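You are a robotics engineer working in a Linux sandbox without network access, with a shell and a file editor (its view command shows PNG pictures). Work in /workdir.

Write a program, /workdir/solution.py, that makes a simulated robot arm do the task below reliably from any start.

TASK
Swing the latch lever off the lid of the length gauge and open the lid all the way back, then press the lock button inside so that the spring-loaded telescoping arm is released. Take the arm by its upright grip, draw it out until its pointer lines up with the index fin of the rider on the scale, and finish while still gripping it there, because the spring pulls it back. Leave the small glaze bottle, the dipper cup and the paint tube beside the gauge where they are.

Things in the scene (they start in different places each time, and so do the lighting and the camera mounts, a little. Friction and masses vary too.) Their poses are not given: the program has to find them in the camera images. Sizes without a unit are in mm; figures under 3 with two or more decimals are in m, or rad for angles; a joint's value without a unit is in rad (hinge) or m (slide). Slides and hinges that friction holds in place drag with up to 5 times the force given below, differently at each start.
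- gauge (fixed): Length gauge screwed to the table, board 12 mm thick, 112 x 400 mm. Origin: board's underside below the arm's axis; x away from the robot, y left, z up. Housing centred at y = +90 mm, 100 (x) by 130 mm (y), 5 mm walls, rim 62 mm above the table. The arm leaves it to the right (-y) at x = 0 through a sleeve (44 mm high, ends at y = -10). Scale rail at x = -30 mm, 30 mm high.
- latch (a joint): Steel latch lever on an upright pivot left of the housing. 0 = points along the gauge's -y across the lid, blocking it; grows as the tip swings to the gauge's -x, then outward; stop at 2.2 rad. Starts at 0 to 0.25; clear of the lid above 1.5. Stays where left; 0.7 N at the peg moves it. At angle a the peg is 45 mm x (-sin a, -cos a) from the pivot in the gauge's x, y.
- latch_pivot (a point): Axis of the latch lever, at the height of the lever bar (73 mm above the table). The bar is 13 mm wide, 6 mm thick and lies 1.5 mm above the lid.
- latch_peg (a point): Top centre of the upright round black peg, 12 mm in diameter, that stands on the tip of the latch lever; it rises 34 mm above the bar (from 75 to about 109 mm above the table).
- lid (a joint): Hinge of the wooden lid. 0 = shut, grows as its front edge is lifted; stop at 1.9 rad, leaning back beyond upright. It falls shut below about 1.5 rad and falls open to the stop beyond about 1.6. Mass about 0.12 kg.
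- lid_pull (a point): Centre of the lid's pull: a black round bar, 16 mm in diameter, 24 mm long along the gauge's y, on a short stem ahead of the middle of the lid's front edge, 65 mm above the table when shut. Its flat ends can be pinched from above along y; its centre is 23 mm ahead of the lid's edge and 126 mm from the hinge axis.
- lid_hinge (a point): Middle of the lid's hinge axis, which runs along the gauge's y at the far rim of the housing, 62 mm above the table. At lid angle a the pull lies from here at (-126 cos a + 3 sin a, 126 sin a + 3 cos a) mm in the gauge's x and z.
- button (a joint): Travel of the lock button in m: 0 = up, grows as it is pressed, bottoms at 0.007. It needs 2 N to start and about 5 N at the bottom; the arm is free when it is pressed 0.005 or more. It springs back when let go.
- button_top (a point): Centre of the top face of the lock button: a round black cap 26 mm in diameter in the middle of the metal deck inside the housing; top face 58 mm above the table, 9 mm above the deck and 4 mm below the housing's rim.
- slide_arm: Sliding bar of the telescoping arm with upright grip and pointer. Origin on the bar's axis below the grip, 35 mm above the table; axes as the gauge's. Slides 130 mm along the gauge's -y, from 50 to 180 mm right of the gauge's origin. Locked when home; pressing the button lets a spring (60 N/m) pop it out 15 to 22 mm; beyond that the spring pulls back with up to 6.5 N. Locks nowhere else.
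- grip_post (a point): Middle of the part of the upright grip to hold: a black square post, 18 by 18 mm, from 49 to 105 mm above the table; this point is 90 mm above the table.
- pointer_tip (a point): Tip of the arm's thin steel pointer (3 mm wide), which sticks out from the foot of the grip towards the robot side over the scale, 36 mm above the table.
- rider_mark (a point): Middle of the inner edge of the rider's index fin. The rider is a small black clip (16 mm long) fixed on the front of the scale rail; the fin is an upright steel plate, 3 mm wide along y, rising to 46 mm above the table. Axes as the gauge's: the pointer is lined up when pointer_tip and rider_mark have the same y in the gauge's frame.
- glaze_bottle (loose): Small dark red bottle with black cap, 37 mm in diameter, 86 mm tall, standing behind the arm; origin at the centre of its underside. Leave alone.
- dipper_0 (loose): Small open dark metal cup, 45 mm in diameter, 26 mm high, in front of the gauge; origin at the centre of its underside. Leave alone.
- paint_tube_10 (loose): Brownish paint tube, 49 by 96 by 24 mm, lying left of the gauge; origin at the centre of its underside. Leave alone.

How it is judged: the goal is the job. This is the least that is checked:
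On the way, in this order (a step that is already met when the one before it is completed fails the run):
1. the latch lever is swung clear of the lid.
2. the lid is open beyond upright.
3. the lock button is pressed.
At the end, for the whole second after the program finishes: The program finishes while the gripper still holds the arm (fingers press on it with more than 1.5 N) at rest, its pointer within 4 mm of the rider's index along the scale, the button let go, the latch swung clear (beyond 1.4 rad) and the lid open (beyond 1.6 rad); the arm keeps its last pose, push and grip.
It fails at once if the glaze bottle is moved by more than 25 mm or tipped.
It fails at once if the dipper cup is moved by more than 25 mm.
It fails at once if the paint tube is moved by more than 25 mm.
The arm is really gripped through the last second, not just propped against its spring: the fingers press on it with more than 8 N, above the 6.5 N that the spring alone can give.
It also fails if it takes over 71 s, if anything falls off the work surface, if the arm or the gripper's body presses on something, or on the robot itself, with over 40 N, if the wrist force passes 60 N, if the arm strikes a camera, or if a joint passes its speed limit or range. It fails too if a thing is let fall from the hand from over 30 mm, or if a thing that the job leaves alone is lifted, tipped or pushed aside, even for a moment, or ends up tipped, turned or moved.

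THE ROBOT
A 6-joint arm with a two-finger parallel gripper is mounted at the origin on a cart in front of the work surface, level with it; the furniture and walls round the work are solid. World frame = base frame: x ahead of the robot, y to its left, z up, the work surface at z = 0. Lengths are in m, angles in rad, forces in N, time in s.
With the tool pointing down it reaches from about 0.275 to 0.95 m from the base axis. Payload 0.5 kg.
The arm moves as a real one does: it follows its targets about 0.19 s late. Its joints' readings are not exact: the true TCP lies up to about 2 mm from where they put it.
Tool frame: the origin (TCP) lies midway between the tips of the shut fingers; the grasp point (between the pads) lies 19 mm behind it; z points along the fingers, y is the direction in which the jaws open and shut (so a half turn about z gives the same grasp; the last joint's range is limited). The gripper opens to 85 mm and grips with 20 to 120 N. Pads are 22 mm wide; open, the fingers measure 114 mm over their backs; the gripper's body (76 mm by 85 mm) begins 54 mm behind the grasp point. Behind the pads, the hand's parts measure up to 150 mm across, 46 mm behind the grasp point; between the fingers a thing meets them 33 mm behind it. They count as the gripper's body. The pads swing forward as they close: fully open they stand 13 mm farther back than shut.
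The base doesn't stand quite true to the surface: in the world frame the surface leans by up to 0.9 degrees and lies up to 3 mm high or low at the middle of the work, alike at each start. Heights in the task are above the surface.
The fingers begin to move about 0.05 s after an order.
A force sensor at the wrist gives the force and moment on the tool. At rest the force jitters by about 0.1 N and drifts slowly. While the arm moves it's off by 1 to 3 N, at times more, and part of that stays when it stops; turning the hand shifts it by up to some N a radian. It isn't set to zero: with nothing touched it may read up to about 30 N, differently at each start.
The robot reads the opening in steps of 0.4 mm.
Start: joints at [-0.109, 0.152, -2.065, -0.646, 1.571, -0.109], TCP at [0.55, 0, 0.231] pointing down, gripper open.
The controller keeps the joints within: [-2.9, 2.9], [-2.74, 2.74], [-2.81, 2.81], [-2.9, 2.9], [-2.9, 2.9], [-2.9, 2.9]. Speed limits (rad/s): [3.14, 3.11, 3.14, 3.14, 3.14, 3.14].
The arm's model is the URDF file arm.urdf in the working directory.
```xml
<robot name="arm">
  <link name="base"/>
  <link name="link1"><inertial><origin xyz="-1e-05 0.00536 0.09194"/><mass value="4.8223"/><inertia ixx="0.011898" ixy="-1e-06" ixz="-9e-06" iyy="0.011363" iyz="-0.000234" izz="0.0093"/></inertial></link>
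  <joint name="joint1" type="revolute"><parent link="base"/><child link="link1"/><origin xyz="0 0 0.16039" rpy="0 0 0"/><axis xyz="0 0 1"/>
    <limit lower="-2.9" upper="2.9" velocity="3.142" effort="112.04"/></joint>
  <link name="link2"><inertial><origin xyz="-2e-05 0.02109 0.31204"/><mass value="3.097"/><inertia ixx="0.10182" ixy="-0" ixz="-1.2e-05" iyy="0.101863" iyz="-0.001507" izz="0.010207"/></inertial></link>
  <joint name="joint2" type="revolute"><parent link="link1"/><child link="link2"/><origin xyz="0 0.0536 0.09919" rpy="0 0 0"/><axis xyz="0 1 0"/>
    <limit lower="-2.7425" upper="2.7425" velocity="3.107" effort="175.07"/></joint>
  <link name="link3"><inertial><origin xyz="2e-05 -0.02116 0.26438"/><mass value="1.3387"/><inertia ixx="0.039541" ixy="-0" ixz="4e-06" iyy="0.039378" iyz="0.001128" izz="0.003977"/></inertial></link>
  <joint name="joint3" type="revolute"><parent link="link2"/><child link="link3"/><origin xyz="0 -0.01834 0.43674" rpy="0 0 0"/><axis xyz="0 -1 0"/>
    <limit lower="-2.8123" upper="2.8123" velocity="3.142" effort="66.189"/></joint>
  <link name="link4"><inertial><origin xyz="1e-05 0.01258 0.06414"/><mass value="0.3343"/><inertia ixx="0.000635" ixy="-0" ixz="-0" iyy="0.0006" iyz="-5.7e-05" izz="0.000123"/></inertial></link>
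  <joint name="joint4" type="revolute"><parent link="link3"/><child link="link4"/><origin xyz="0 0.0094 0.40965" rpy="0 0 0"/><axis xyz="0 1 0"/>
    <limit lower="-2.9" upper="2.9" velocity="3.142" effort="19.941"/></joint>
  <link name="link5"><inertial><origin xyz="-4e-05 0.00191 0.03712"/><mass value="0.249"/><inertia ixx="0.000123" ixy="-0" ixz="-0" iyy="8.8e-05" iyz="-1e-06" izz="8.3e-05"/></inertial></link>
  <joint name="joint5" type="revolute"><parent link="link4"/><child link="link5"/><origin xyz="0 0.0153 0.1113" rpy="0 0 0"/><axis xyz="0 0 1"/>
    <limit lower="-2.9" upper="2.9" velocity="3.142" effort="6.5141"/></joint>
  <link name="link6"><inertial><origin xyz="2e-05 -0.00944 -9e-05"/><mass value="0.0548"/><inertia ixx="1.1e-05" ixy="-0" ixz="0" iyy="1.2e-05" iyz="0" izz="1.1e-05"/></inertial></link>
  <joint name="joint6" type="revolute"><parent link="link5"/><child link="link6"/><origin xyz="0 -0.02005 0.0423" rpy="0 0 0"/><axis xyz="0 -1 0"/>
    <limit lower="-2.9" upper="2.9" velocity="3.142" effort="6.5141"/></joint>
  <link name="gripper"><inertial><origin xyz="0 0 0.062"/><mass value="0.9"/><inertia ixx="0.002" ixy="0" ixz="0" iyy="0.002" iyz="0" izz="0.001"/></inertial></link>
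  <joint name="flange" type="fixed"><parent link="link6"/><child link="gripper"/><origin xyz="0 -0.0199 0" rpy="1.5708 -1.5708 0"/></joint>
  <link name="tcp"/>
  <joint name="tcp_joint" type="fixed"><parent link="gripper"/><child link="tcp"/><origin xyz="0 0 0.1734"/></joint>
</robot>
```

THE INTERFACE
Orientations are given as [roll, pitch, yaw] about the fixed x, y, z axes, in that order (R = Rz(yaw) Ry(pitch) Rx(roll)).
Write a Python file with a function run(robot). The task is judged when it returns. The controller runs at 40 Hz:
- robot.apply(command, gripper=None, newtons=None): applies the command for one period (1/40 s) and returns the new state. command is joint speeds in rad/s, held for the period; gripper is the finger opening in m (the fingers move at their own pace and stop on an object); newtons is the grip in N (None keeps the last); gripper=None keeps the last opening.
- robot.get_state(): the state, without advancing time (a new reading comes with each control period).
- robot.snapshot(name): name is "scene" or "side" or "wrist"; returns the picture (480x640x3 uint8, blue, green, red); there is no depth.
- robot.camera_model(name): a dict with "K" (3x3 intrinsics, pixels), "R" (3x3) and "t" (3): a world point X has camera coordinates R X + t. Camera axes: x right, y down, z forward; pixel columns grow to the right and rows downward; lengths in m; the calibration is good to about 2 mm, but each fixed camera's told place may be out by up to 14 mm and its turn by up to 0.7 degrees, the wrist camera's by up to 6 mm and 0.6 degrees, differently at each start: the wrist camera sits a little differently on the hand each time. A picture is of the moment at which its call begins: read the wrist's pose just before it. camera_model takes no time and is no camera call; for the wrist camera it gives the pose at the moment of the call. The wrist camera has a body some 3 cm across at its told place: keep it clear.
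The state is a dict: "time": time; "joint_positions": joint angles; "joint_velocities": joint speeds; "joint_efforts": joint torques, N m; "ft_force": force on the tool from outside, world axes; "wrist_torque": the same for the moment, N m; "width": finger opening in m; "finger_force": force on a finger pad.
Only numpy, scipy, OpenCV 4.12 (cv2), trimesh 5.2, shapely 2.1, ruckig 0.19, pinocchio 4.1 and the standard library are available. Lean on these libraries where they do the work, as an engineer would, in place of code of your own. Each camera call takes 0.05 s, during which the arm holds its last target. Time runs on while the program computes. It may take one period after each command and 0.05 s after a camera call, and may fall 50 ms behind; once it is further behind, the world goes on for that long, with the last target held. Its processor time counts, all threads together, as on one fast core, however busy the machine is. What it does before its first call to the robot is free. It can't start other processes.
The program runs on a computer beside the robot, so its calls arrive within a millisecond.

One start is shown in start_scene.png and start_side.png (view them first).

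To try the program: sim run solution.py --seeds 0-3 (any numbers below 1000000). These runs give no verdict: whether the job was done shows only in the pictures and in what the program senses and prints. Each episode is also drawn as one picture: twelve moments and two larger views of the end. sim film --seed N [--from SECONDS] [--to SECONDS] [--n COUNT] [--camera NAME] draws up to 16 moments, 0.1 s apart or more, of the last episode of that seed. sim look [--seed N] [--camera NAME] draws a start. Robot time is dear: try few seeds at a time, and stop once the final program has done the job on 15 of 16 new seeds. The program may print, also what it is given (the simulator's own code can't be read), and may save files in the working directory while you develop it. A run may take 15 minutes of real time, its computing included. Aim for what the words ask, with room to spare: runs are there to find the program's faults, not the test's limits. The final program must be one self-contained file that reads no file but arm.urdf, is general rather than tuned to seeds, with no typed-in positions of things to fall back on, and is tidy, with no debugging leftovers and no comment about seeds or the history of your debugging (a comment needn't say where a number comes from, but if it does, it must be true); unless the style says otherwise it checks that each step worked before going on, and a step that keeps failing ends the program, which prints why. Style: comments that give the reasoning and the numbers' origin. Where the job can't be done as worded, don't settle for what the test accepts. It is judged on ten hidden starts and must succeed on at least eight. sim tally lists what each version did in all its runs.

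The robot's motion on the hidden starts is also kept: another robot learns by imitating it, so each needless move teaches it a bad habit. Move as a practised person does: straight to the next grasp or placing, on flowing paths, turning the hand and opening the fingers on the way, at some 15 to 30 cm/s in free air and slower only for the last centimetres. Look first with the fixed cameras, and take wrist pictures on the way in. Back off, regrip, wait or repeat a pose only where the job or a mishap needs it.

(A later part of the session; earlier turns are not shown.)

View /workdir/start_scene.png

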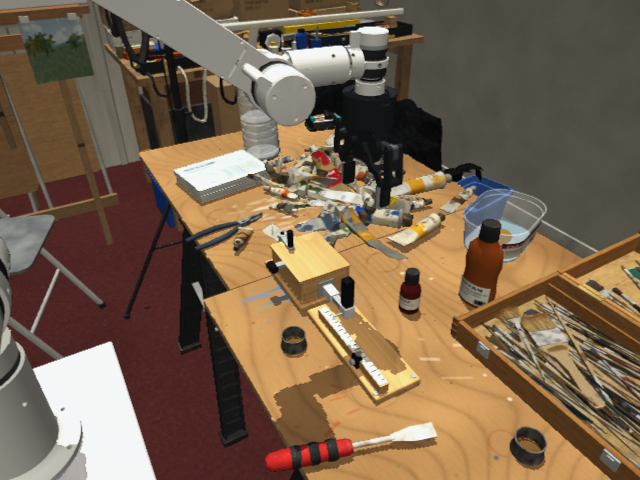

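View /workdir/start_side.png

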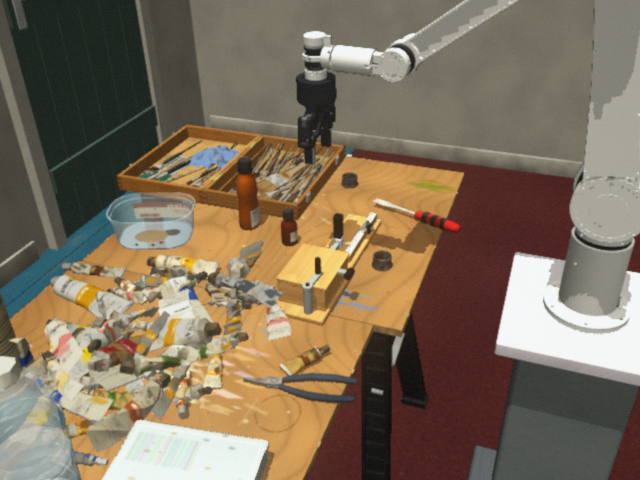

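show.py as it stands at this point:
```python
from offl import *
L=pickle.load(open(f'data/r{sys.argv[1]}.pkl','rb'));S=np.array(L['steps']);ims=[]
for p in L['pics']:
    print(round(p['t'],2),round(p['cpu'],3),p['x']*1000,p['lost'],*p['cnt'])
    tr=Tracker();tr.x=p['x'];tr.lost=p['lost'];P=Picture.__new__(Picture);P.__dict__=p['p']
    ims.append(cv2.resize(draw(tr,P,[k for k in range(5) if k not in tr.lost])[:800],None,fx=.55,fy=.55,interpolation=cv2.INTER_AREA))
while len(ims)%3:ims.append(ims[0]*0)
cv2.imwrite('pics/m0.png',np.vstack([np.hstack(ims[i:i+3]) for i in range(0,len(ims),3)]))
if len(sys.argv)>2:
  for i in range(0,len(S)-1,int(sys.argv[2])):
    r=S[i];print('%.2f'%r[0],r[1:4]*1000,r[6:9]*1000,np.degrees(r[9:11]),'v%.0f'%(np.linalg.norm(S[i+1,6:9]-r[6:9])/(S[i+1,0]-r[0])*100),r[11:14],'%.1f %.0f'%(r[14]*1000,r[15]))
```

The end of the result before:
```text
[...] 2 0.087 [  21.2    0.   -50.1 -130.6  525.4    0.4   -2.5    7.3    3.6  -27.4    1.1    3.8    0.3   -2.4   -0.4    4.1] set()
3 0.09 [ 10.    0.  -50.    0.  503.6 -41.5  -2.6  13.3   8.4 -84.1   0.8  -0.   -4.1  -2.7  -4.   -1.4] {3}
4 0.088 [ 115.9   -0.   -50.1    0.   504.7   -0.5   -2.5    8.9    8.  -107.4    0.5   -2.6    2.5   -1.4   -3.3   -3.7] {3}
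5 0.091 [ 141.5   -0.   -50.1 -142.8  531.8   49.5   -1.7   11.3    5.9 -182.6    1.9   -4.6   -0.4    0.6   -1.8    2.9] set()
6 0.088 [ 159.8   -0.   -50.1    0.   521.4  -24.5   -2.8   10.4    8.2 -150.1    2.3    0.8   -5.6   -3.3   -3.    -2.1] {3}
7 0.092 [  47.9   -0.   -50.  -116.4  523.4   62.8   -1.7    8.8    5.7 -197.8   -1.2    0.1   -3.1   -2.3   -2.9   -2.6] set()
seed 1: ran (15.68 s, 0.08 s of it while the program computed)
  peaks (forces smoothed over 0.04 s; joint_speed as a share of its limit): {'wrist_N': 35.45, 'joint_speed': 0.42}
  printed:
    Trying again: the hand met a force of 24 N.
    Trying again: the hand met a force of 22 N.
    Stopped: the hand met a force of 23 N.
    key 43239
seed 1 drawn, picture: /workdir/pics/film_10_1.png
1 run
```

```bash
cd /workdir; python3 show.py 43239 2 | head -190
```

View /workdir/pics/film_10_1.png

View /workdir/pics/m0.png

```text
0.23 0.014 [ 79.   -0.  -50.    0.  538.8 -55.7  -3.    8.6   5.3  22.3  -3.3   2.1  -1.8  -2.7  -4.2  -1.7] {3} [103 110  58   0 194   0] [ 91 100  54   0 184   0]
0.86 0.01 [  79.3   -0.   -50.  -126.   539.2  -55.5   -3.1    9.6    4.4   22.    -3.5    2.    -1.8   -3.7   -3.1   -1.9] set() [103  80  58  13 161   0] [ 96  71  55   7 159   0]
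1.33 0.009 [  78.6   -0.   -50.  -126.   539.5  -55.4   -3.    10.3    3.8   21.3   -3.6    1.9   -1.7   -4.6   -2.6   -2.4] set() [90 67  0  0 41  0] [87 61  0  0 40  0]
4.38 0.011 [1821.2   -0.   -50.  -126.   539.1  -54.8   -3.    10.9    3.1   19.5   -3.9    1.9   -1.5   -5.1   -1.4   -3.4] set() [ 82 104   7   0  60   0] [75 99  1  0 60  0]
7.73 0.014 [1827.1    6.2  -50.6 -125.4  539.2  -54.9   -2.8   10.3    3.4   20.1   -3.8    2.    -1.5   -4.8   -1.4   -2.9] set() [ 95 114  58  11 193   0] [ 82 106  53   7 190   0]
8.46 0.01 [1825.9    5.4  -50.5 -125.5  539.   -55.1   -2.8   10.     3.3   20.    -3.8    2.    -1.5   -4.4   -1.5   -3. ] set() [ 95 114  58  11 120   0] [ 79 108  50   4 114   0]
11.81 0.016 [1827.4    6.6  -50.6 -125.4  539.2  -55.    -2.8    9.9    3.6   19.9   -3.8    2.1   -1.5   -4.2   -1.6   -3. ] set() [ 95 114  58  11 193   0] [ 78 104  53   5 188   0]
12.53 0.007 [1825.7    5.9  -50.5 -125.5  538.9  -55.1   -2.9    9.7    3.5   20.    -3.8    2.1   -1.5   -4.    -1.7   -3. ] set() [ 95 114  58  11 120   0] [ 82 105  53   4 117   0]
0.26 [ 10.6  57.7 233.1] [ 10.7  57.6 233.2] [-1.3  0.2] v0 [-0.1  0.1 -0. ] 85.5 0
0.31 [ 10.3  58.4 232.4] [ 10.7  57.6 233.2] [-1.3  0.2] v0 [ 0.1  0.1 -0. ] 83.2 0
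0.36 [  9.5  59.8 231. ] [ 10.8  57.9 233.2] [-1.1  0.2] v1 [-0.  0. -0.] 76.6 0
0.41 [  8.4  61.9 228.9] [ 10.8  58.3 233.2] [-0.7  0.2] v1 [-0.1  0.1  0.1] 69.7 0
0.46 [  6.9  64.8 226.1] [ 11.   58.6 233.3] [0.  0.3] v2 [-0.3  0.2 -0.2] 62.7 0
0.51 [  5.   68.3 222.5] [ 11.8  58.7 233.9] [1.3 0.5] v2 [0.1 0.4 0.5] 55.3 0
0.56 [  2.8  72.6 218.1] [ 12.   59.6 233.7] [3.1 0.7] v4 [0.4 0.4 0.9] 48.0 0
0.61 [  0.4  77.  213.5] [ 11.2  61.6 232.3] [5.7 0.8] v7 [0.5 0.6 0.4] 40.2 0
0.66 [ -1.9  81.4 208.7] [  9.7  64.5 230. ] [8.9 0.8] v10 [ 0.4  0.2 -0.2] 32.1 0
0.71 [ -4.2  85.8 203.8] [  7.9  68.  226.9] [12.5  0.9] v11 [ 0.2  0.3 -0.7] 24.8 0
0.76 [ -6.6  90.1 198.8] [  5.8  71.8 223.1] [16.6  0.8] v13 [ 0.2  0.6 -1.2] 24.0 0
0.81 [ -8.9  94.4 193.5] [  3.7  75.9 218.6] [20.8  0.8] v13 [ 0.3  0.3 -0.2] 24.0 0
0.91 [-11.1  98.7 188.1] [ -0.8  84.1 209.1] [29.   0.6] v12 [-0.   1.  -0.6] 24.0 0
0.96 [-13.4 103.  182.3] [ -2.7  87.5 205. ] [32.5  0.5] v10 [ 0.4  0.5 -0.8] 24.0 0
1.01 [-15.6 107.2 176. ] [ -4.2  90.8 201.2] [36.2  0.5] v11 [ 0.1 -0.   0.2] 24.0 0
1.06 [-17.6 110.9 169.8] [ -5.7  94.3 197. ] [40.   0.6] v12 [-0.5 -0.2  0.9] 24.0 0
1.11 [-19.2 114.  163.7] [ -7.4  98.1 192.1] [43.9  0.5] v14 [-0.5  0.6  0.3] 24.0 0
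1.16 [-20.6 116.5 157.8] [ -9.2 101.8 186.6] [47.8  0.5] v14 [-0.7  0.3 -0.5] 24.0 0
1.21 [-21.6 118.6 151.7] [-11.1 105.4 180.6] [51.5  0.4] v14 [-0.2  0.7 -0.7] 24.0 0
1.26 [-22.5 120.1 145.3] [-12.8 108.7 174.6] [54.8  0.4] v14 [ 0.1  1.2 -0.3] 24.0 0
1.36 [-23.1 121.3 138.2] [-15.5 113.9 162.4] [60.2  0.3] v13 [0.5 1.1 0.3] 24.0 0
1.41 [-23.4 121.9 130.1] [-16.8 115.7 156.7] [62.   0.2] v11 [ 0.8  1.2 -0.1] 24.0 0
1.46 [-23.5 122.1 121.1] [-17.5 117.1 151.6] [63.5  0.2] v10 [ 0.9  1.6 -0.6] 24.0 0
1.51 [-23.5 122.1 114.2] [-17.5 118.1 146.4] [64.6  0.3] v12 [0.4 1.2 0.4] 24.0 0
1.56 [-23.5 122.1 108.2] [-17.5 118.8 140.2] [65.4  0.3] v14 [0.1 1.2 0.6] 24.0 0
1.61 [-23.5 122.1 102.2] [-17.7 119.3 133.2] [66.   0.3] v14 [-0.2  2.  -0.4] 24.0 0
1.66 [-23.5 122.1  96.2] [-18.  119.7 126.1] [66.3  0.2] v14 [-0.2  1.8 -0.6] 24.0 0
1.71 [-23.5 122.1  90.6] [-18.2 119.8 119.4] [66.5  0.2] v13 [-0.2  0.9 -0.4] 24.0 0
1.76 [-23.5 122.1  86.8] [-18.2 120.  112.9] [66.7  0.2] v12 [-0.3  0.8 -0.2] 24.0 0
1.81 [-24.1 122.2  86. ] [-18.3 120.  106.8] [66.8  0.2] v11 [-0.2  1.3  0.2] 24.0 0
1.86 [-25.6 122.4  86. ] [-18.5 120.1 101.3] [66.8  0.2] v10 [0.2 1.2 0.9] 24.0 0
1.91 [-28.2 122.8  86. ] [-19.3 120.3  96.7] [66.7  0.2] v8 [0.6 1.1 0.6] 24.0 0
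1.96 [-31.2 123.4  86. ] [-20.8 120.7  93.3] [66.1  0.1] v6 [ 0.8  1.  -0.3] 24.0 0
2.01 [-34.2 124.3  86. ] [-22.8 121.1  91.1] [65.1  0.1] v5 [ 0.5  0.8 -0.4] 24.0 0
2.06 [-37.1 125.4  86. ] [-24.9 121.6  89.9] [63.6  0.1] v5 [ 0.2  0.9 -0.1] 24.0 0
2.11 [-39.9 126.6  86. ] [-27.3 122.2  88.5] [61.8  0.1] v7 [ 0.5  1.1 -0. ] 24.0 0
2.16 [-42.6 128.1  86. ] [-30.2 123.   87. ] [59.8  0. ] v4 [ 0.7  1.4 -0.7] 24.0 1
2.21 [-45.2 129.7  86. ] [-32.2 123.6  86.8] [57.6  0.1] v4 [ 2.5 -1.2  1.3] 24.0 2
2.26 [-47.7 131.6  86. ] [-34.3 124.2  86.8] [55.4  0. ] v5 [ 3.2 -3.1  1.6] 24.0 2
2.31 [-50.1 133.6  86. ] [-36.9 125.1  86.8] [53.  0.] v6 [ 2.8 -4.6  2.1] 24.0 2
2.36 [-52.3 135.7  86. ] [-39.7 126.4  86.7] [50.7  0. ] v6 [ 1.8 -5.1  1.8] 24.0 2
2.41 [-54.4 138.   86. ] [-42.5 128.1  86.5] [48.3 -0. ] v7 [ 1.4 -5.1  1.6] 24.0 2
2.46 [-56.3 140.4  86. ] [-45.1 129.9  86.3] [46. -0.] v6 [ 0.8 -5.2  1.1] 24.0 2
2.51 [-58.1 143.   86. ] [-47.6 132.   86.2] [43.6 -0. ] v6 [ 0.6 -4.2  1. ] 24.0 2
2.56 [-59.6 145.7  86. ] [-50.  134.2  86.1] [41.2 -0. ] v6 [ 0.4 -3.7  0.5] 24.0 2
2.61 [-61.  148.4  86. ] [-52.1 136.6  86. ] [38.8 -0. ] v6 [ 0.2 -3.7  1. ] 24.0 2
2.66 [-62.2 151.3  86. ] [-54.1 139.1  85.9] [36.4 -0.1] v6 [ 0.1 -3.8  1.3] 24.0 2
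2.71 [-63.1 154.2  86. ] [-55.9 141.7  85.8] [34.  -0.1] v6 [-0.1 -4.4  1. ] 24.0 2
2.76 [-63.9 157.2  86. ] [-57.5 144.4  85.7] [31.6 -0.1] v6 [-0.7 -4.   1.4] 24.0 1
2.81 [-64.5 160.3  86. ] [-59.  147.2  85.6] [29.2 -0.1] v6 [-0.7 -3.5  1.3] 24.0 1
2.86 [-64.8 163.3  86. ] [-60.2 150.1  85.6] [26.9 -0.1] v6 [-0.3 -3.2  0.3] 24.0 1
2.91 [-65.  166.4  86. ] [-61.1 153.1  85.5] [24.5 -0.1] v6 [-0.9 -3.2  0.2] 24.0 1
2.96 [-64.9 169.5  86. ] [-61.9 156.1  85.5] [22.1 -0.1] v6 [-1.5 -3.2  0.4] 24.0 1
3.01 [-64.6 172.6  86. ] [-62.5 159.1  85.4] [19.7 -0.1] v6 [-1.6 -2.8  0.1] 24.0 1
3.06 [-64.2 175.6  86. ] [-63.1 162.2  85.4] [17.3 -0.1] v6 [-1.1 -3.  -0.1] 24.0 1
3.11 [-63.5 178.7  86. ] [-63.7 165.2  85.4] [14.9 -0.1] v6 [-0.7 -3.  -0.2] 24.0 1
3.16 [-62.6 181.6  86. ] [-64.3 168.4  85.4] [12.5 -0.1] v6 [ 1.3 -2.3 -0.4] 24.0 1
3.21 [-61.7 184.   86. ] [-64.5 171.4  85.6] [10.1 -0. ] v6 [ 1.7 -2.1 -2.3] 24.0 1
3.26 [-61.1 185.4  86. ] [-64.2 174.4  86.1] [7.8 0.1] v6 [ 0.6 -1.8 -2.5] 24.0 1
3.31 [-60.9 185.8  86. ] [-63.8 177.1  86.5] [5.7 0.1] v5 [-0.5 -1.5 -2.1] 24.0 1
3.36 [-60.9 185.9  86. ] [-63.1 179.4  86.8] [3.9 0.1] v4 [-1.6 -1.7 -1.6] 24.0 1
3.41 [-60.9 185.9  86. ] [-62.5 181.2  86.9] [2.6 0.2] v3 [-1.1 -2.  -0.8] 24.0 1
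3.46 [-60.9 185.9  86. ] [-62.1 182.4  87. ] [1.7 0.2] v2 [-1.2 -1.8 -0.3] 24.0 1
3.51 [-60.9 185.9  87.1] [-61.9 183.2  87. ] [1.  0.2] v1 [-1.4 -1.6 -0.3] 24.0 1
3.56 [-60.9 185.9  90.5] [-61.6 183.9  87. ] [0.6 0.1] v1 [-1.5 -1.6 -0.5] 24.0 1
3.61 [-60.9 185.9  96.1] [-61.5 184.3  87. ] [0.4 0.1] v1 [-1.  -1.6 -1.1] 24.0 1
3.66 [-60.9 185.9 104. ] [-61.6 184.6  87. ] [ 0.2 -0.1] v2 [ 0.4 -1.8 -1.6] 24.0 1
3.71 [-60.9 185.9 112.1] [-62.  184.7  88.2] [ 0.1 -0.3] v6 [ 0.6 -1.8 -2.8] 24.0 1
3.76 [-61.  184.9 118.3] [-62.4 184.9  91.8] [ 0.1 -0.5] v11 [ 0.6 -1.5 -3.4] 24.0 1
3.81 [-61.4 182.4 123.5] [-62.2 185.   97.7] [ 0.  -0.4] v14 [ 0.3 -1.6 -2.7] 24.0 1
3.86 [-62.  178.4 128. ] [-61.7 185.1 104.6] [ 0.  -0.3] v14 [-0.1 -1.6 -2.5] 24.0 1
3.91 [-63.  172.2 132.3] [-61.5 185.3 111.3] [ 0.1 -0.2] v13 [-0.6 -1.1 -1.6] 24.0 0
3.96 [-64.3 164.  135.5] [-61.4 184.5 117.6] [ 0.2 -0. ] v12 [-0.6  0.6 -1.4] 24.0 0
4.01 [-65.6 156.  137.2] [-61.5 181.6 123.1] [0.3 0.1] v14 [-0.6  1.3 -0.9] 24.0 0
4.06 [-66.9 147.7 137.8] [-61.1 176.8 128.4] [0.4 0.2] v16 [-0.   1.6 -0.4] 29.8 0
4.11 [-68.2 139.2 137.3] [-60.3 170.5 133.3] [0.3 0.4] v16 [0.5 1.1 0.1] 37.2 0
4.16 [-69.6 130.7 135.7] [-60.5 162.9 136.6] [0.3 0.5] v17 [0.7 0.9 0.9] 44.5 0
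4.21 [-70.9 122.5 133. ] [-61.9 154.7 138. ] [0.2 0.5] v17 [0.5 0.3 0.5] 46.1 0
4.26 [-72.  115.1 129.5] [-63.6 146.4 138. ] [0.1 0.5] v17 [ 0.5 -0.3  0.5] 46.1 0
4.31 [-73.  108.7 125.2] [-65.7 138.2 136.7] [0.1 0.3] v17 [ 0.7  0.1 -0.1] 46.1 0
4.41 [-73.9 103.2 120.2] [-67.8 122.8 133.8] [0.1 0.4] v14 [0.  0.  0.8] 46.1 0
4.46 [-74.6  98.8 114.8] [-68.6 116.6 131.8] [0.1 0.5] v12 [ 0.  -0.1  0.7] 46.1 0
4.51 [-75.2  95.2 108.6] [-69.5 111.5 128.9] [0.1 0.5] v12 [0.1 0.4 0.7] 46.1 0
4.56 [-75.6  92.5 101.8] [-70.3 106.9 124.8] [0.1 0.5] v13 [0.5 0.2 0.9] 46.1 0
4.61 [-75.9  90.9  95.2] [-71.3 102.8 119.8] [0.1 0.4] v14 [ 0.6 -0.1  1. ] 46.1 0
4.66 [-76.   90.1  88.4] [-72.1  99.2 114.1] [0.  0.4] v14 [ 0.9 -0.2  0.3] 46.1 0
4.71 [-76.  90.  82.] [-72.8  96.3 108. ] [0.  0.3] v13 [ 0.8 -0.8 -0.1] 46.1 0
4.76 [-76.  90.  76.] [-73.2  94.1 101.6] [-0.   0.3] v13 [ 0.5 -0.5  0.4] 46.1 0
4.81 [-76.  90.  70.] [-73.5  92.6  95.2] [-0.   0.3] v13 [ 0.2 -0.2  0.3] 46.1 0
4.86 [-76.  90.  64.] [-73.8  91.7  88.7] [-0.   0.2] v13 [0.3 0.3 0.2] 46.1 0
4.91 [-76.   90.   58.1] [-73.9  91.1  82.5] [-0.   0.2] v12 [ 0.  -0.  -0.1] 46.1 0
4.96 [-76.  90.  54.] [-74.   90.8  76.3] [-0.   0.2] v12 [-0.4 -0.3 -0.1] 46.1 0
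5.01 [-76.   90.   52.4] [-74.1  90.6  70.3] [0.  0.2] v11 [-0.4 -0.2  0.4] 46.1 0
5.06 [-76.  90.  52.] [-74.4  90.5  64.8] [0.  0.1] v10 [-0.6  0.1  0. ] 46.1 0
5.11 [-76.  90.  52.] [-74.8  90.4  60.2] [0. 0.] v7 [-0.1  0.4 -0.2] 46.1 0
5.16 [-76.  90.  52.] [-75.1  90.4  57. ] [ 0. -0.] v4 [-0.2 -0.3  0. ] 46.1 0
5.21 [-76.  90.  52.] [-75.2  90.3  55.1] [0. 0.] v2 [-0.1 -0.1  0. ] 43.7 0
5.26 [-76.  90.  52.] [-75.1  90.2  54.3] [0.  0.1] v1 [-0.1  0.3 -0.2] 36.4 0
5.31 [-76.  90.  52.] [-74.9  90.1  54. ] [0.  0.1] v0 [-0.2  0.1  0. ] 29.0 0
5.36 [-76.  90.  52.] [-74.8  89.9  53.9] [0.  0.2] v0 [-1.9 -0.5  2.4] 23.2 28
5.41 [-76.   90.   53.1] [-74.8  89.8  53.9] [0.  0.2] v0 [-2.9 -0.7  4.5] 23.2 28
5.46 [-75.8  90.   56.5] [-74.8  89.8  53.9] [0.  0.2] v0 [-2.9 -0.6  5. ] 23.2 28
5.51 [-75.3  90.   62.1] [-74.8  89.8  53.9] [0.  0.2] v0 [-2.8 -0.5  5.1] 23.2 28
5.56 [-74.3  90.   69.9] [-74.9  89.9  54.1] [0.  0.2] v2 [ 2.2 -0.7  2.6] 23.2 27
5.61 [-72.6  90.   78.2] [-74.9  89.8  55.8] [-0.   0.1] v6 [ 9.7 -0.4 -1.3] 23.2 27
5.66 [-70.2  90.   86.4] [-74.8  89.8  59.3] [-0. -0.] v10 [11.8 -0.1 -3.5] 23.2 27
5.71 [-67.3  90.   94.5] [-74.4  89.8  64.6] [-0.  -0.2] v12 [10.5 -0.3 -4.9] 23.2 27
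5.76 [-63.8  90.  102.3] [-73.7  89.8  71. ] [-0.  -0.2] v14 [ 8.6  0.  -4.7] 23.2 27
5.81 [-59.9  90.  109.8] [-72.4  89.8  77.9] [-0.  -0.3] v14 [ 6.7 -0.2 -4.8] 23.2 27
5.86 [-55.5  90.  117.1] [-70.7  89.8  85. ] [-0.  -0.4] v15 [ 4.9  0.3 -4.1] 23.2 27
5.91 [-50.6  90.  124.1] [-68.6  89.7  92. ] [-0.  -0.5] v15 [ 2.1  1.8 -4. ] 23.2 27
5.96 [-45.4  90.  130.8] [-66.1  89.7  98.8] [-0.  -0.6] v14 [-0.9  2.3 -3.3] 23.2 27
6.01 [-39.6  90.  137. ] [-63.1  89.6 105.3] [-0.  -0.8] v14 [-4.5  3.  -1.3] 23.2 27
6.06 [-33.5  90.  142.9] [-59.9  89.6 111.5] [-0.  -0.9] v14 [-8.3  3.8  1.9] 23.2 27
6.11 [-27.1  90.  148.4] [-56.2  89.5 117.4] [-0.  -1.1] v14 [-13.8   5.8   5.3] 23.2 28
6.16 [-20.5  90.  153.4] [-52.1  89.5 123.1] [-0.1 -1.3] v14 [-20.2   7.   10.2] 23.2 29
6.21 [-52.1  89.5 123.1] [-47.4  89.5 128.7] [-0.1 -1.4] v20 [-27.2   7.3  17.5] 23.2 30
6.26 [-52.1  89.5 123.1] [-40.3  88.6 134.6] [-0.1 -0.6] v7 [-5.2  2.8  6.4] 29.4 0
6.31 [-52.1  89.5 123.1] [-38.9  88.3 135.5] [-0.1 -0.3] v4 [-0.6  0.5  2.3] 36.8 0
6.36 [-52.1  89.5 123.1] [-41.2  88.4 133.7] [-0.1 -0.4] v10 [0.  0.2 1. ] 38.3 0
6.41 [-52.1  89.5 123.1] [-44.9  88.6 130.4] [-0.1 -0.7] v10 [-0.1  0.3  0.7] 38.3 0
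6.46 [-52.1  89.5 124.3] [-48.2  88.8 127.4] [-0.1 -1. ] v6 [-0.2  0.1 -0.2] 38.3 0
6.51 [-52.1  89.5 127.6] [-50.1  88.9 125.6] [-0.1 -1.2] v3 [-0.1 -0.3 -0.3] 38.3 0
6.56 [-52.1  89.5 133.2] [-51.   88.9 124.9] [-0.1 -1.2] v0 [-0.1  0.  -0.1] 38.3 0
6.61 [-52.1  89.5 140.6] [-51.1  88.9 125. ] [-0.1 -1.3] v2 [ 0.2  0.  -0.1] 38.3 0
6.66 [-52.1  89.5 148.1] [-52.5  89.  125.6] [-0.1 -1.5] v6 [ 0.2 -0.2 -0.4] 38.3 0
6.71 [-52.1  89.5 155.6] [-54.5  89.2 128.1] [-0.1 -1.8] v9 [-0.8 -0.9 -0.3] 38.3 0
6.76 [-52.1  89.5 163.1] [-55.5  89.3 133. ] [-0.1 -1.9] v13 [-0.5 -0.7 -0.2] 38.3 0
6.81 [-52.1  89.5 170.6] [-55.4  89.3 139.7] [-0.1 -1.8] v15 [-0.6  0.1 -0.9] 38.3 0
6.86 [-52.2  89.1 179.6] [-54.9  89.4 147. ] [-0.1 -1.7] v15 [-0.2  0.5 -0.8] 38.3 0
6.91 [-52.4  87.5 189.8] [-54.6  89.4 154.5] [-0.1 -1.7] v15 [-0.4 -0.  -0.6] 38.3 0
6.96 [-52.8  84.7 199.2] [-54.5  89.5 162.2] [-0.1 -1.7] v16 [-1.1  0.3 -0.2] 38.3 0
7.01 [-53.3  80.6 207.5] [-54.6  89.5 170.5] [-0.1 -1.7] v18 [-0.8  0.  -0.4] 38.3 0
7.06 [-54.1  75.1 214.6] [-54.5  88.6 179.3] [ 0.  -1.6] v18 [-0.2  0.1 -0.4] 38.3 0
7.11 [-54.9  68.3 220.3] [-54.5  86.5 188.3] [ 0.1 -1.5] v18 [-0.4  1.1  0.3] 38.3 0
7.16 [-56.   60.6 224.5] [-54.6  83.2 196.8] [ 0.1 -1.3] v18 [-0.6  1.7  0.5] 38.3 0
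7.21 [-57.2  51.5 227.6] [-55.   78.6 204.5] [ 0.1 -1.2] v17 [-0.8  0.8 -0.1] 38.3 0
7.26 [-58.3  42.9 229.2] [-55.5  72.9 211. ] [ 0.2 -1. ] v18 [-0.3  0.1 -0. ] 38.3 0
7.31 [-59.1  36.5 229.8] [-56.3  66.  216.4] [ 0.2 -0.8] v18 [-0.6 -0.4  0.4] 38.3 0
7.36 [-59.7  32.2 230. ] [-57.   58.3 220.7] [ 0.1 -0.6] v17 [-1.1 -0.3  1. ] 38.3 0
7.41 [-59.9  30.4 230. ] [-57.8  50.9 223.7] [ 0.1 -0.5] v14 [-0.9 -0.8  0.8] 38.3 0
7.46 [-60.  30. 230.] [-58.6  44.4 225.8] [ 0.  -0.3] v12 [ 0.3 -0.1  0.3] 38.3 0
7.51 [-60.  30. 230.] [-59.1  39.3 227.1] [-0.  -0.2] v8 [ 0.2 -0.4  0.2] 38.3 0
7.56 [-60.  30. 230.] [-59.4  35.7 228. ] [-0.1 -0.2] v5 [ 0.1 -0.3 -0.4] 38.3 0
7.61 [-60.  30. 230.] [-59.7  33.4 228.5] [-0.1 -0.1] v3 [ 0.2  0.1 -0.7] 38.3 0
7.66 [-60.  30. 230.] [-59.8  32.  228.8] [-0.  -0.1] v2 [ 0.2  0.  -0.5] 38.3 0
7.76 [-60.   30.  229.5] [-60.   30.8 229.2] [-0.  -0.1] v1 [ 0.5 -0.  -0.2] 38.3 0
7.81 [-60.   30.  227.4] [-60.1  30.5 229.3] [-0. -0.] v0 [ 0.5  0.4 -0.2] 38.3 0
7.86 [-60.   30.2 223. ] [-60.1  30.4 229.3] [-0. -0.] v0 [ 0.4  0.5 -0.4] 38.3 0
7.91 [-60.2  30.7 216.2] [-60.1  30.3 229.4] [0. 0.] v2 [ 0.3  0.4 -0.7] 38.3 0
7.96 [-60.5  31.8 207.5] [-58.6  30.  230.1] [0.  0.4] v5 [ 0.4  0.6 -0.1] 38.3 0
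8.01 [-61.   33.9 197.9] [-56.6  29.6 229.4] [0.  0.8] v7 [0.3 0.7 1. ] 38.3 0
8.06 [-61.9  37.1 188.2] [-55.9  29.4 224.9] [0. 1.] v14 [-0.   1.4  0.8] 38.3 0
8.11 [-62.9  41.  179.3] [-56.4  29.6 217.6] [-0.1  0.9] v17 [0.2 0.7 0.6] 38.3 0
8.16 [-64.3  46.1 170.4] [-57.1  30.7 209. ] [-0.2  0.8] v19 [ 1.  -0.  -0.1] 38.3 0
8.21 [-66.1  53.  160.7] [-58.   33.  199.9] [-0.2  0.7] v19 [ 0.6  0.5 -1. ] 38.3 0
8.26 [-68.4  61.5 150.1] [-59.   36.4 190.7] [-0.3  0.6] v20 [ 0.1  0.  -0.7] 44.1 0
8.31 [-70.7  70.  139.6] [-59.9  41.  181.6] [-0.3  0.6] v22 [-0.3  0.5 -0. ] 46.1 0
8.36 [-72.5  76.8 130.3] [-61.2  46.9 172.1] [-0.3  0.7] v24 [-0.2  0.  -0.3] 46.1 0
8.41 [-73.8  81.7 121.8] [-62.7  53.6 162.2] [-0.3  0.6] v24 [ 0.7 -0.   0.3] 46.1 0
8.51 [-74.7  85.3 113.4] [-66.6  66.6 142.9] [-0.2  0.5] v20 [ 0.7  0.8 -1.1] 46.1 0
8.56 [-75.4  87.9 104.7] [-68.2  71.5 135.2] [-0.2  0.4] v16 [-0.   1.  -1.2] 46.1 0
8.61 [-75.8  89.3  96.4] [-68.9  75.4 128.6] [-0.2  0.4] v15 [ 0.2  1.4 -1.1] 46.1 0
8.66 [-76.   90.   88.1] [-69.3  78.7 122.1] [-0.2  0.6] v15 [-0.1  1.  -0.7] 46.1 0
8.71 [-76.   90.   81.7] [-69.6  81.4 114.8] [-0.2  0.6] v16 [ 0.3  0.7 -0.7] 46.1 0
8.76 [-76.   90.   75.7] [-70.2  83.4 106.9] [-0.2  0.6] v16 [ 0.9  0.5 -0.7] 46.1 0
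8.81 [-76.   90.   69.7] [-70.8  84.8  99.1] [-0.2  0.6] v15 [ 0.9  0.3 -0.7] 46.1 0
8.86 [-76.   90.   63.7] [-71.2  85.6  91.7] [-0.2  0.5] v14 [ 0.5 -0.1 -0.4] 46.1 0
8.91 [-76.   90.   57.8] [-71.4  86.1  84.9] [-0.2  0.5] v13 [-0.2 -0.  -1.1] 46.1 0
8.96 [-76.   90.   53.9] [-71.4  86.4  78.6] [-0.2  0.5] v12 [-0.3  0.5 -1. ] 46.1 0
9.01 [-76.   90.   52.3] [-71.5  86.6  72.5] [-0.2  0.5] v12 [ 0.1  0.3 -1.2] 46.1 0
9.06 [-76.  90.  52.] [-71.7  86.7  66.9] [-0.2  0.4] v10 [ 0.7  0.1 -1.2] 46.1 0
9.11 [-76.  90.  52.] [-72.1  86.9  62.3] [-0.2  0.4] v7 [ 0.4 -0.1 -0.9] 46.1 0
9.16 [-76.  90.  52.] [-72.7  87.2  58.9] [-0.2  0.3] v5 [ 0.4  0.3 -0.6] 46.1 0
9.21 [-76.  90.  52.] [-73.3  87.7  56.7] [-0.2  0.2] v3 [-0.   0.   0.2] 46.1 0
9.26 [-76.  90.  52.] [-73.7  88.1  55.5] [-0.1  0.2] v2 [0.  0.2 0.1] 43.7 0
9.31 [-76.  90.  52.] [-73.9  88.6  54.9] [-0.1  0.3] v1 [-0.1  0.3 -0.1] 36.4 0
9.36 [-76.  90.  52.] [-74.   88.9  54.5] [-0.1  0.3] v2 [-0.2  0.1  0.1] 29.0 0
9.41 [-76.  90.  52.] [-74.   90.   54.4] [-0.   0.3] v0 [-2.5  1.7  4.3] 23.2 28
9.46 [-76.   90.   53.2] [-74.   90.1  54.4] [-0.   0.4] v0 [-3.3  0.8  6.4] 23.2 28
9.51 [-75.8  90.   56.6] [-74.   90.1  54.4] [-0.   0.4] v0 [-3.3  0.2  6.9] 23.2 28
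9.56 [-75.3  90.   62.2] [-74.   90.1  54.4] [-0.   0.4] v0 [-3.2  0.   7. ] 23.2 28
```

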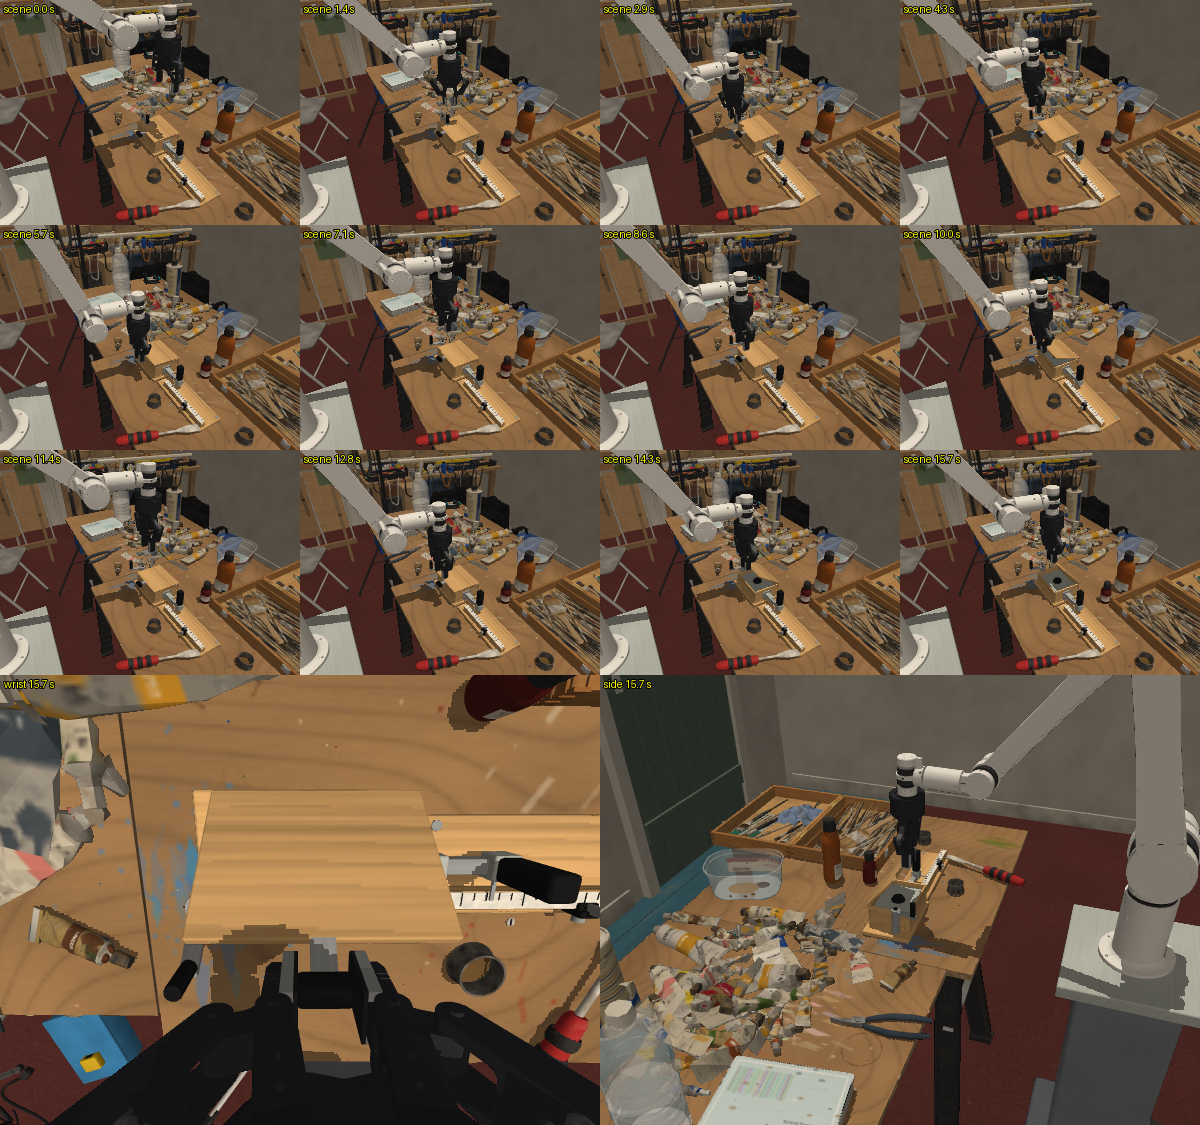

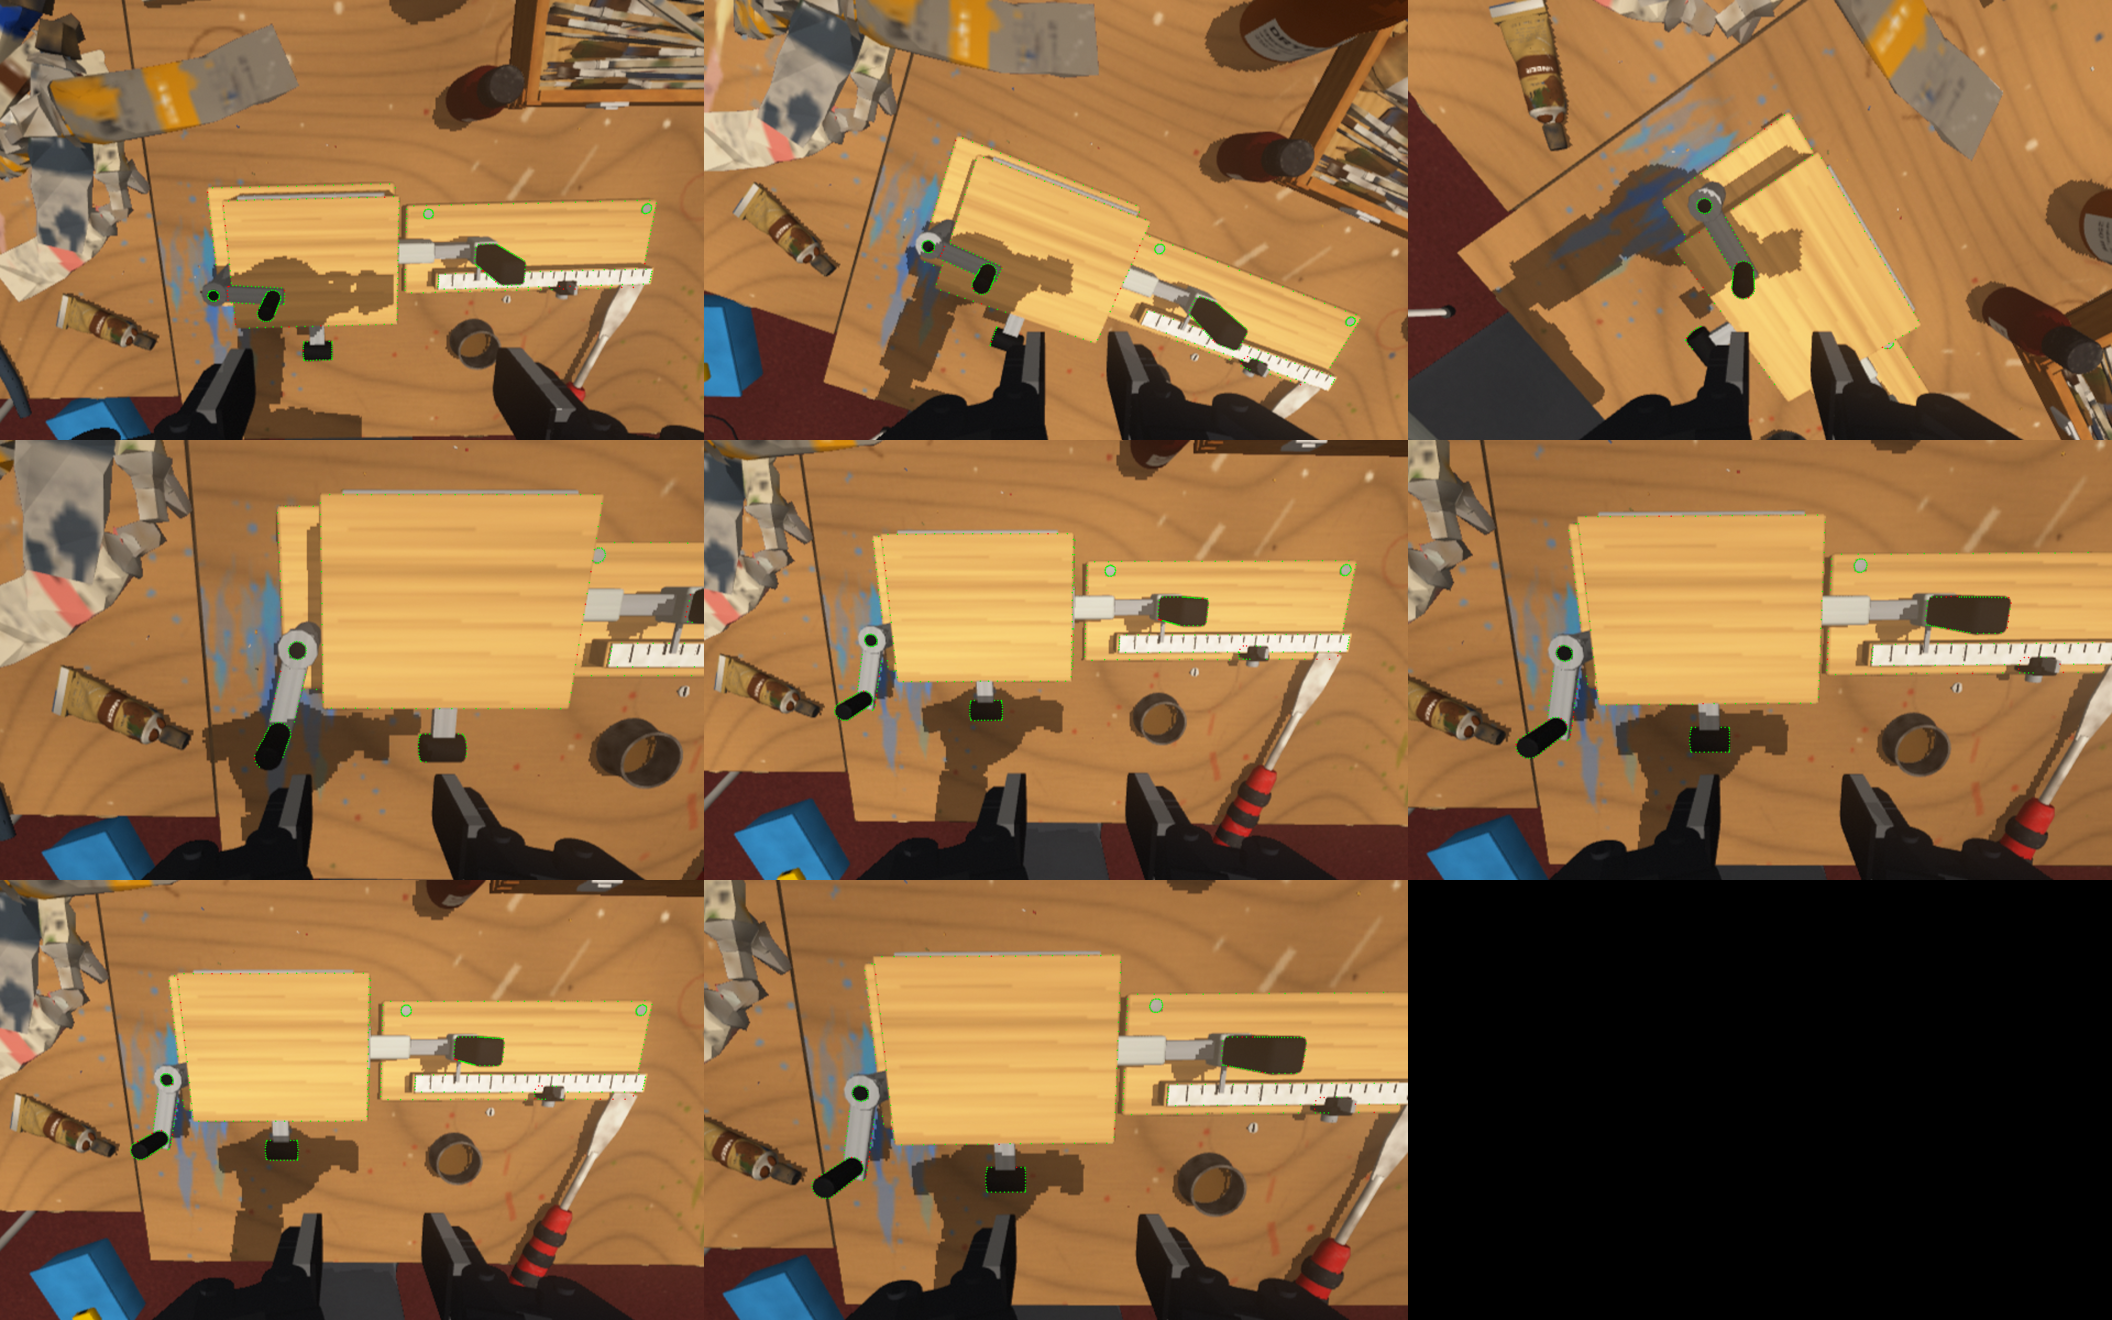

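```bash
cd /workdir; cat > ident.py <<'E'
import pickle,numpy as np,cv2
from scipy.optimize import least_squares
from scipy.signal import lfilter
np.set_printoptions(precision=4,suppress=True,linewidth=150)
log,_=pickle.load(open('data/survey.pkl','rb'))
t=np.array([s['time'] for q,s in log]);qc=np.array([q for q,s in log]);qa=np.array([s['joint_positions'] for q,s in log]);va=np.array([s['joint_velocities'] for q,s in log])
h=.0025;T=np.arange(0,t[-1]+h,h);im=np.full((1500,1500,3),255,np.uint8)
for j in range(6):
    tt=np.c_[t-.025+1e-6,t].ravel();vv=np.c_[np.r_[qc[0,j],qc[:-1,j]],qc[:,j]].ravel()
    u=np.interp(T,tt,vv)-qc[0,j]
    def sim(p):
        y=u
        for tau in p[1:3]:a=np.exp(-h/abs(tau));y=lfilter([1-a],[1,-a],y)
        return np.interp(t-p[0],T,y)+qc[0,j],np.interp(t-p[0],T,np.gradient(y,h))
    def res(p):
        y,v=sim(p);return y+p[3]-p[4]*np.tanh(v/.01)-qa[:,j]
    r=least_squares(res,[.05,.08,.05,0,0]);print(j,r.x,r.x[:3].sum().round(3),np.std(r.fun).round(5))
    y,v=sim([.04,.09,.06])
    for c,col in(((y-qa[:,j])*1e4,(0,0,255)),(v*100,(255,0,0)),(v*0,(0,0,0))):cv2.polylines(im,[np.c_[t*140,125+250*j-c].astype(np.int32)],False,col)
cv2.imwrite('pics/z.png',im)
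E
python3 ident.py
```

View /workdir/pics/z.png

```text
0 [ 0.0339  0.0749  0.0749 -0.0004  0.0028] 0.184 0.00199
1 [0.0935 0.106  0.0019 0.0012 0.003 ] 0.202 0.002
2 [0.0913 0.1082 0.0001 0.0015 0.0011] 0.2 0.00158
3 [ 0.0252  0.0819  0.0819 -0.0006  0.0016] 0.189 0.0013
4 [ 0.0702  0.1256  0.0001 -0.      0.0002] 0.196 0.0002
5 [ 0.0249  0.1014  0.0647 -0.0002  0.0006] 0.191 0.00041
```

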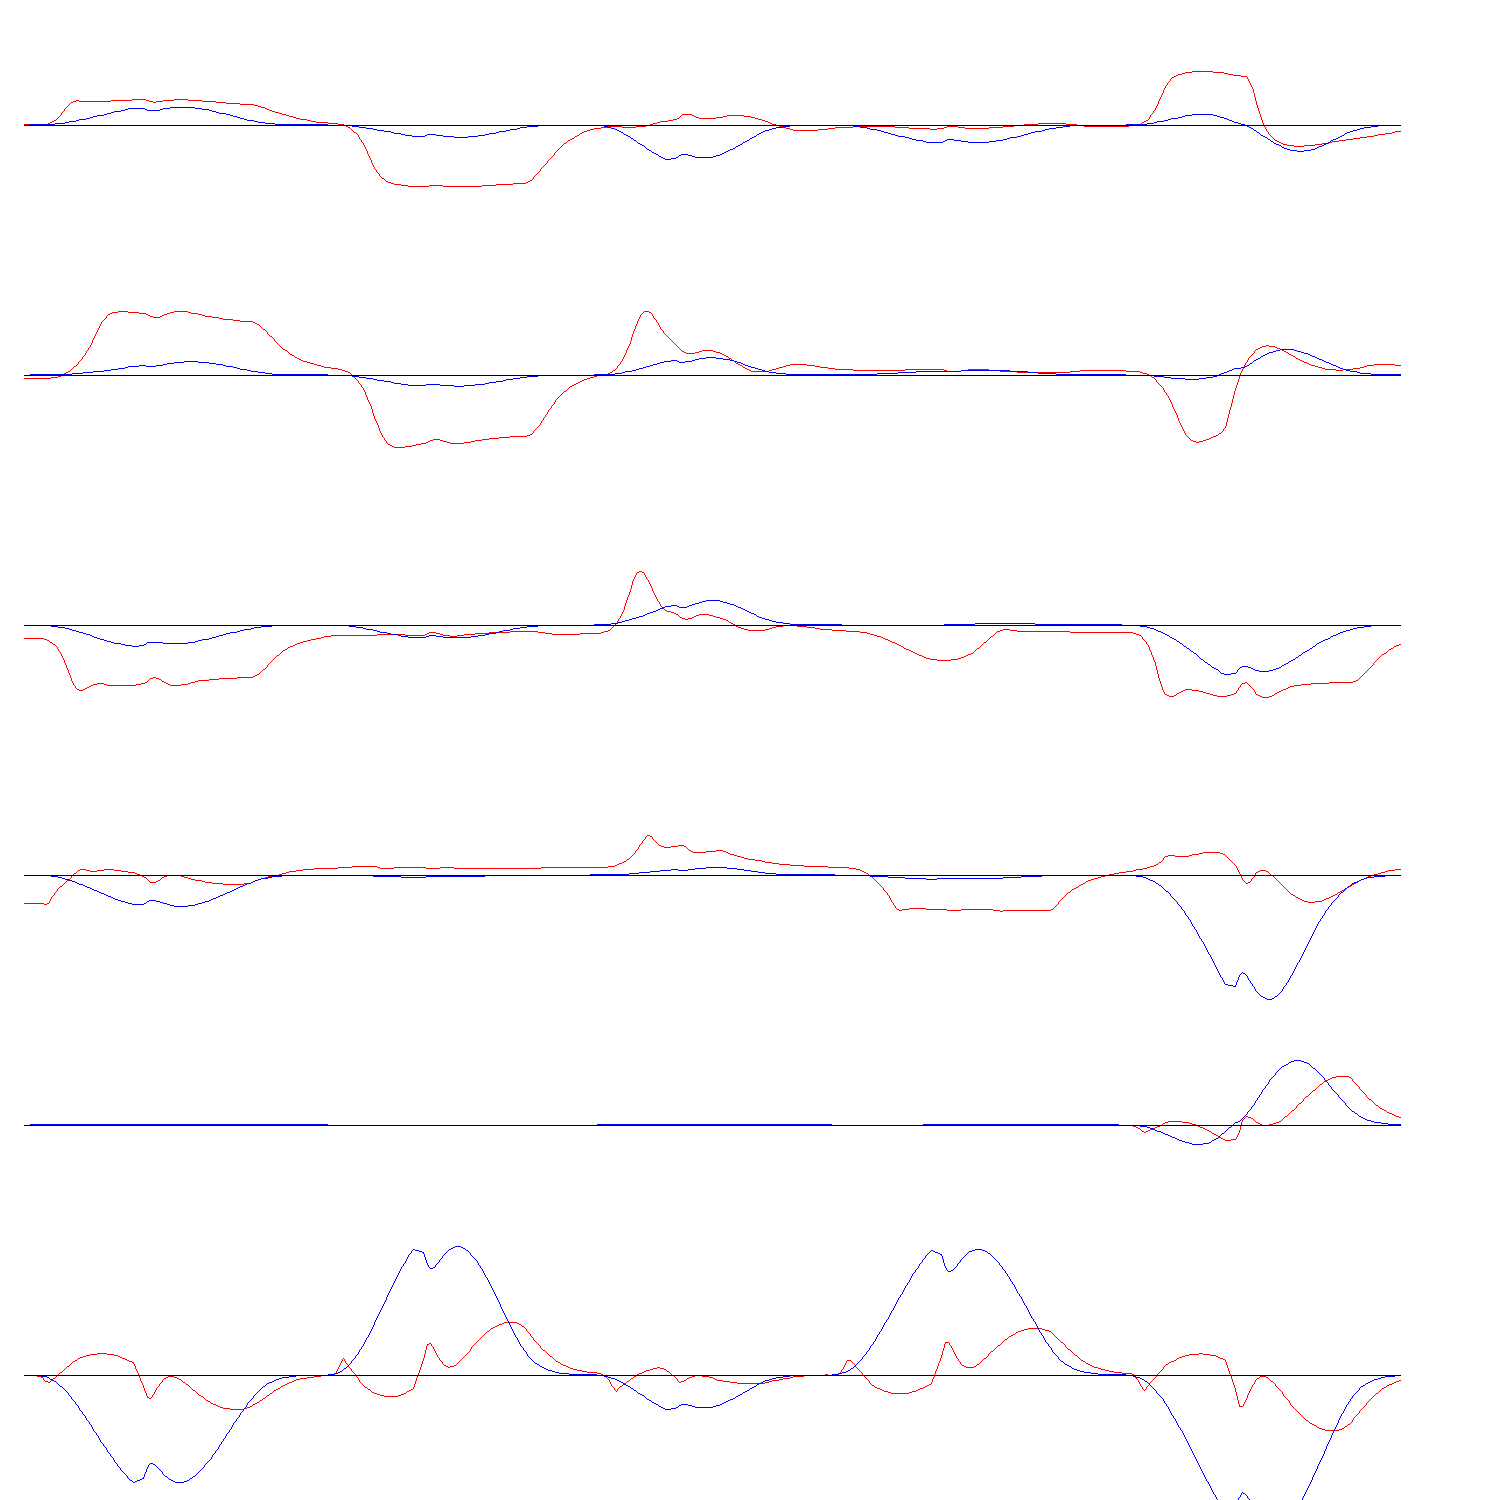

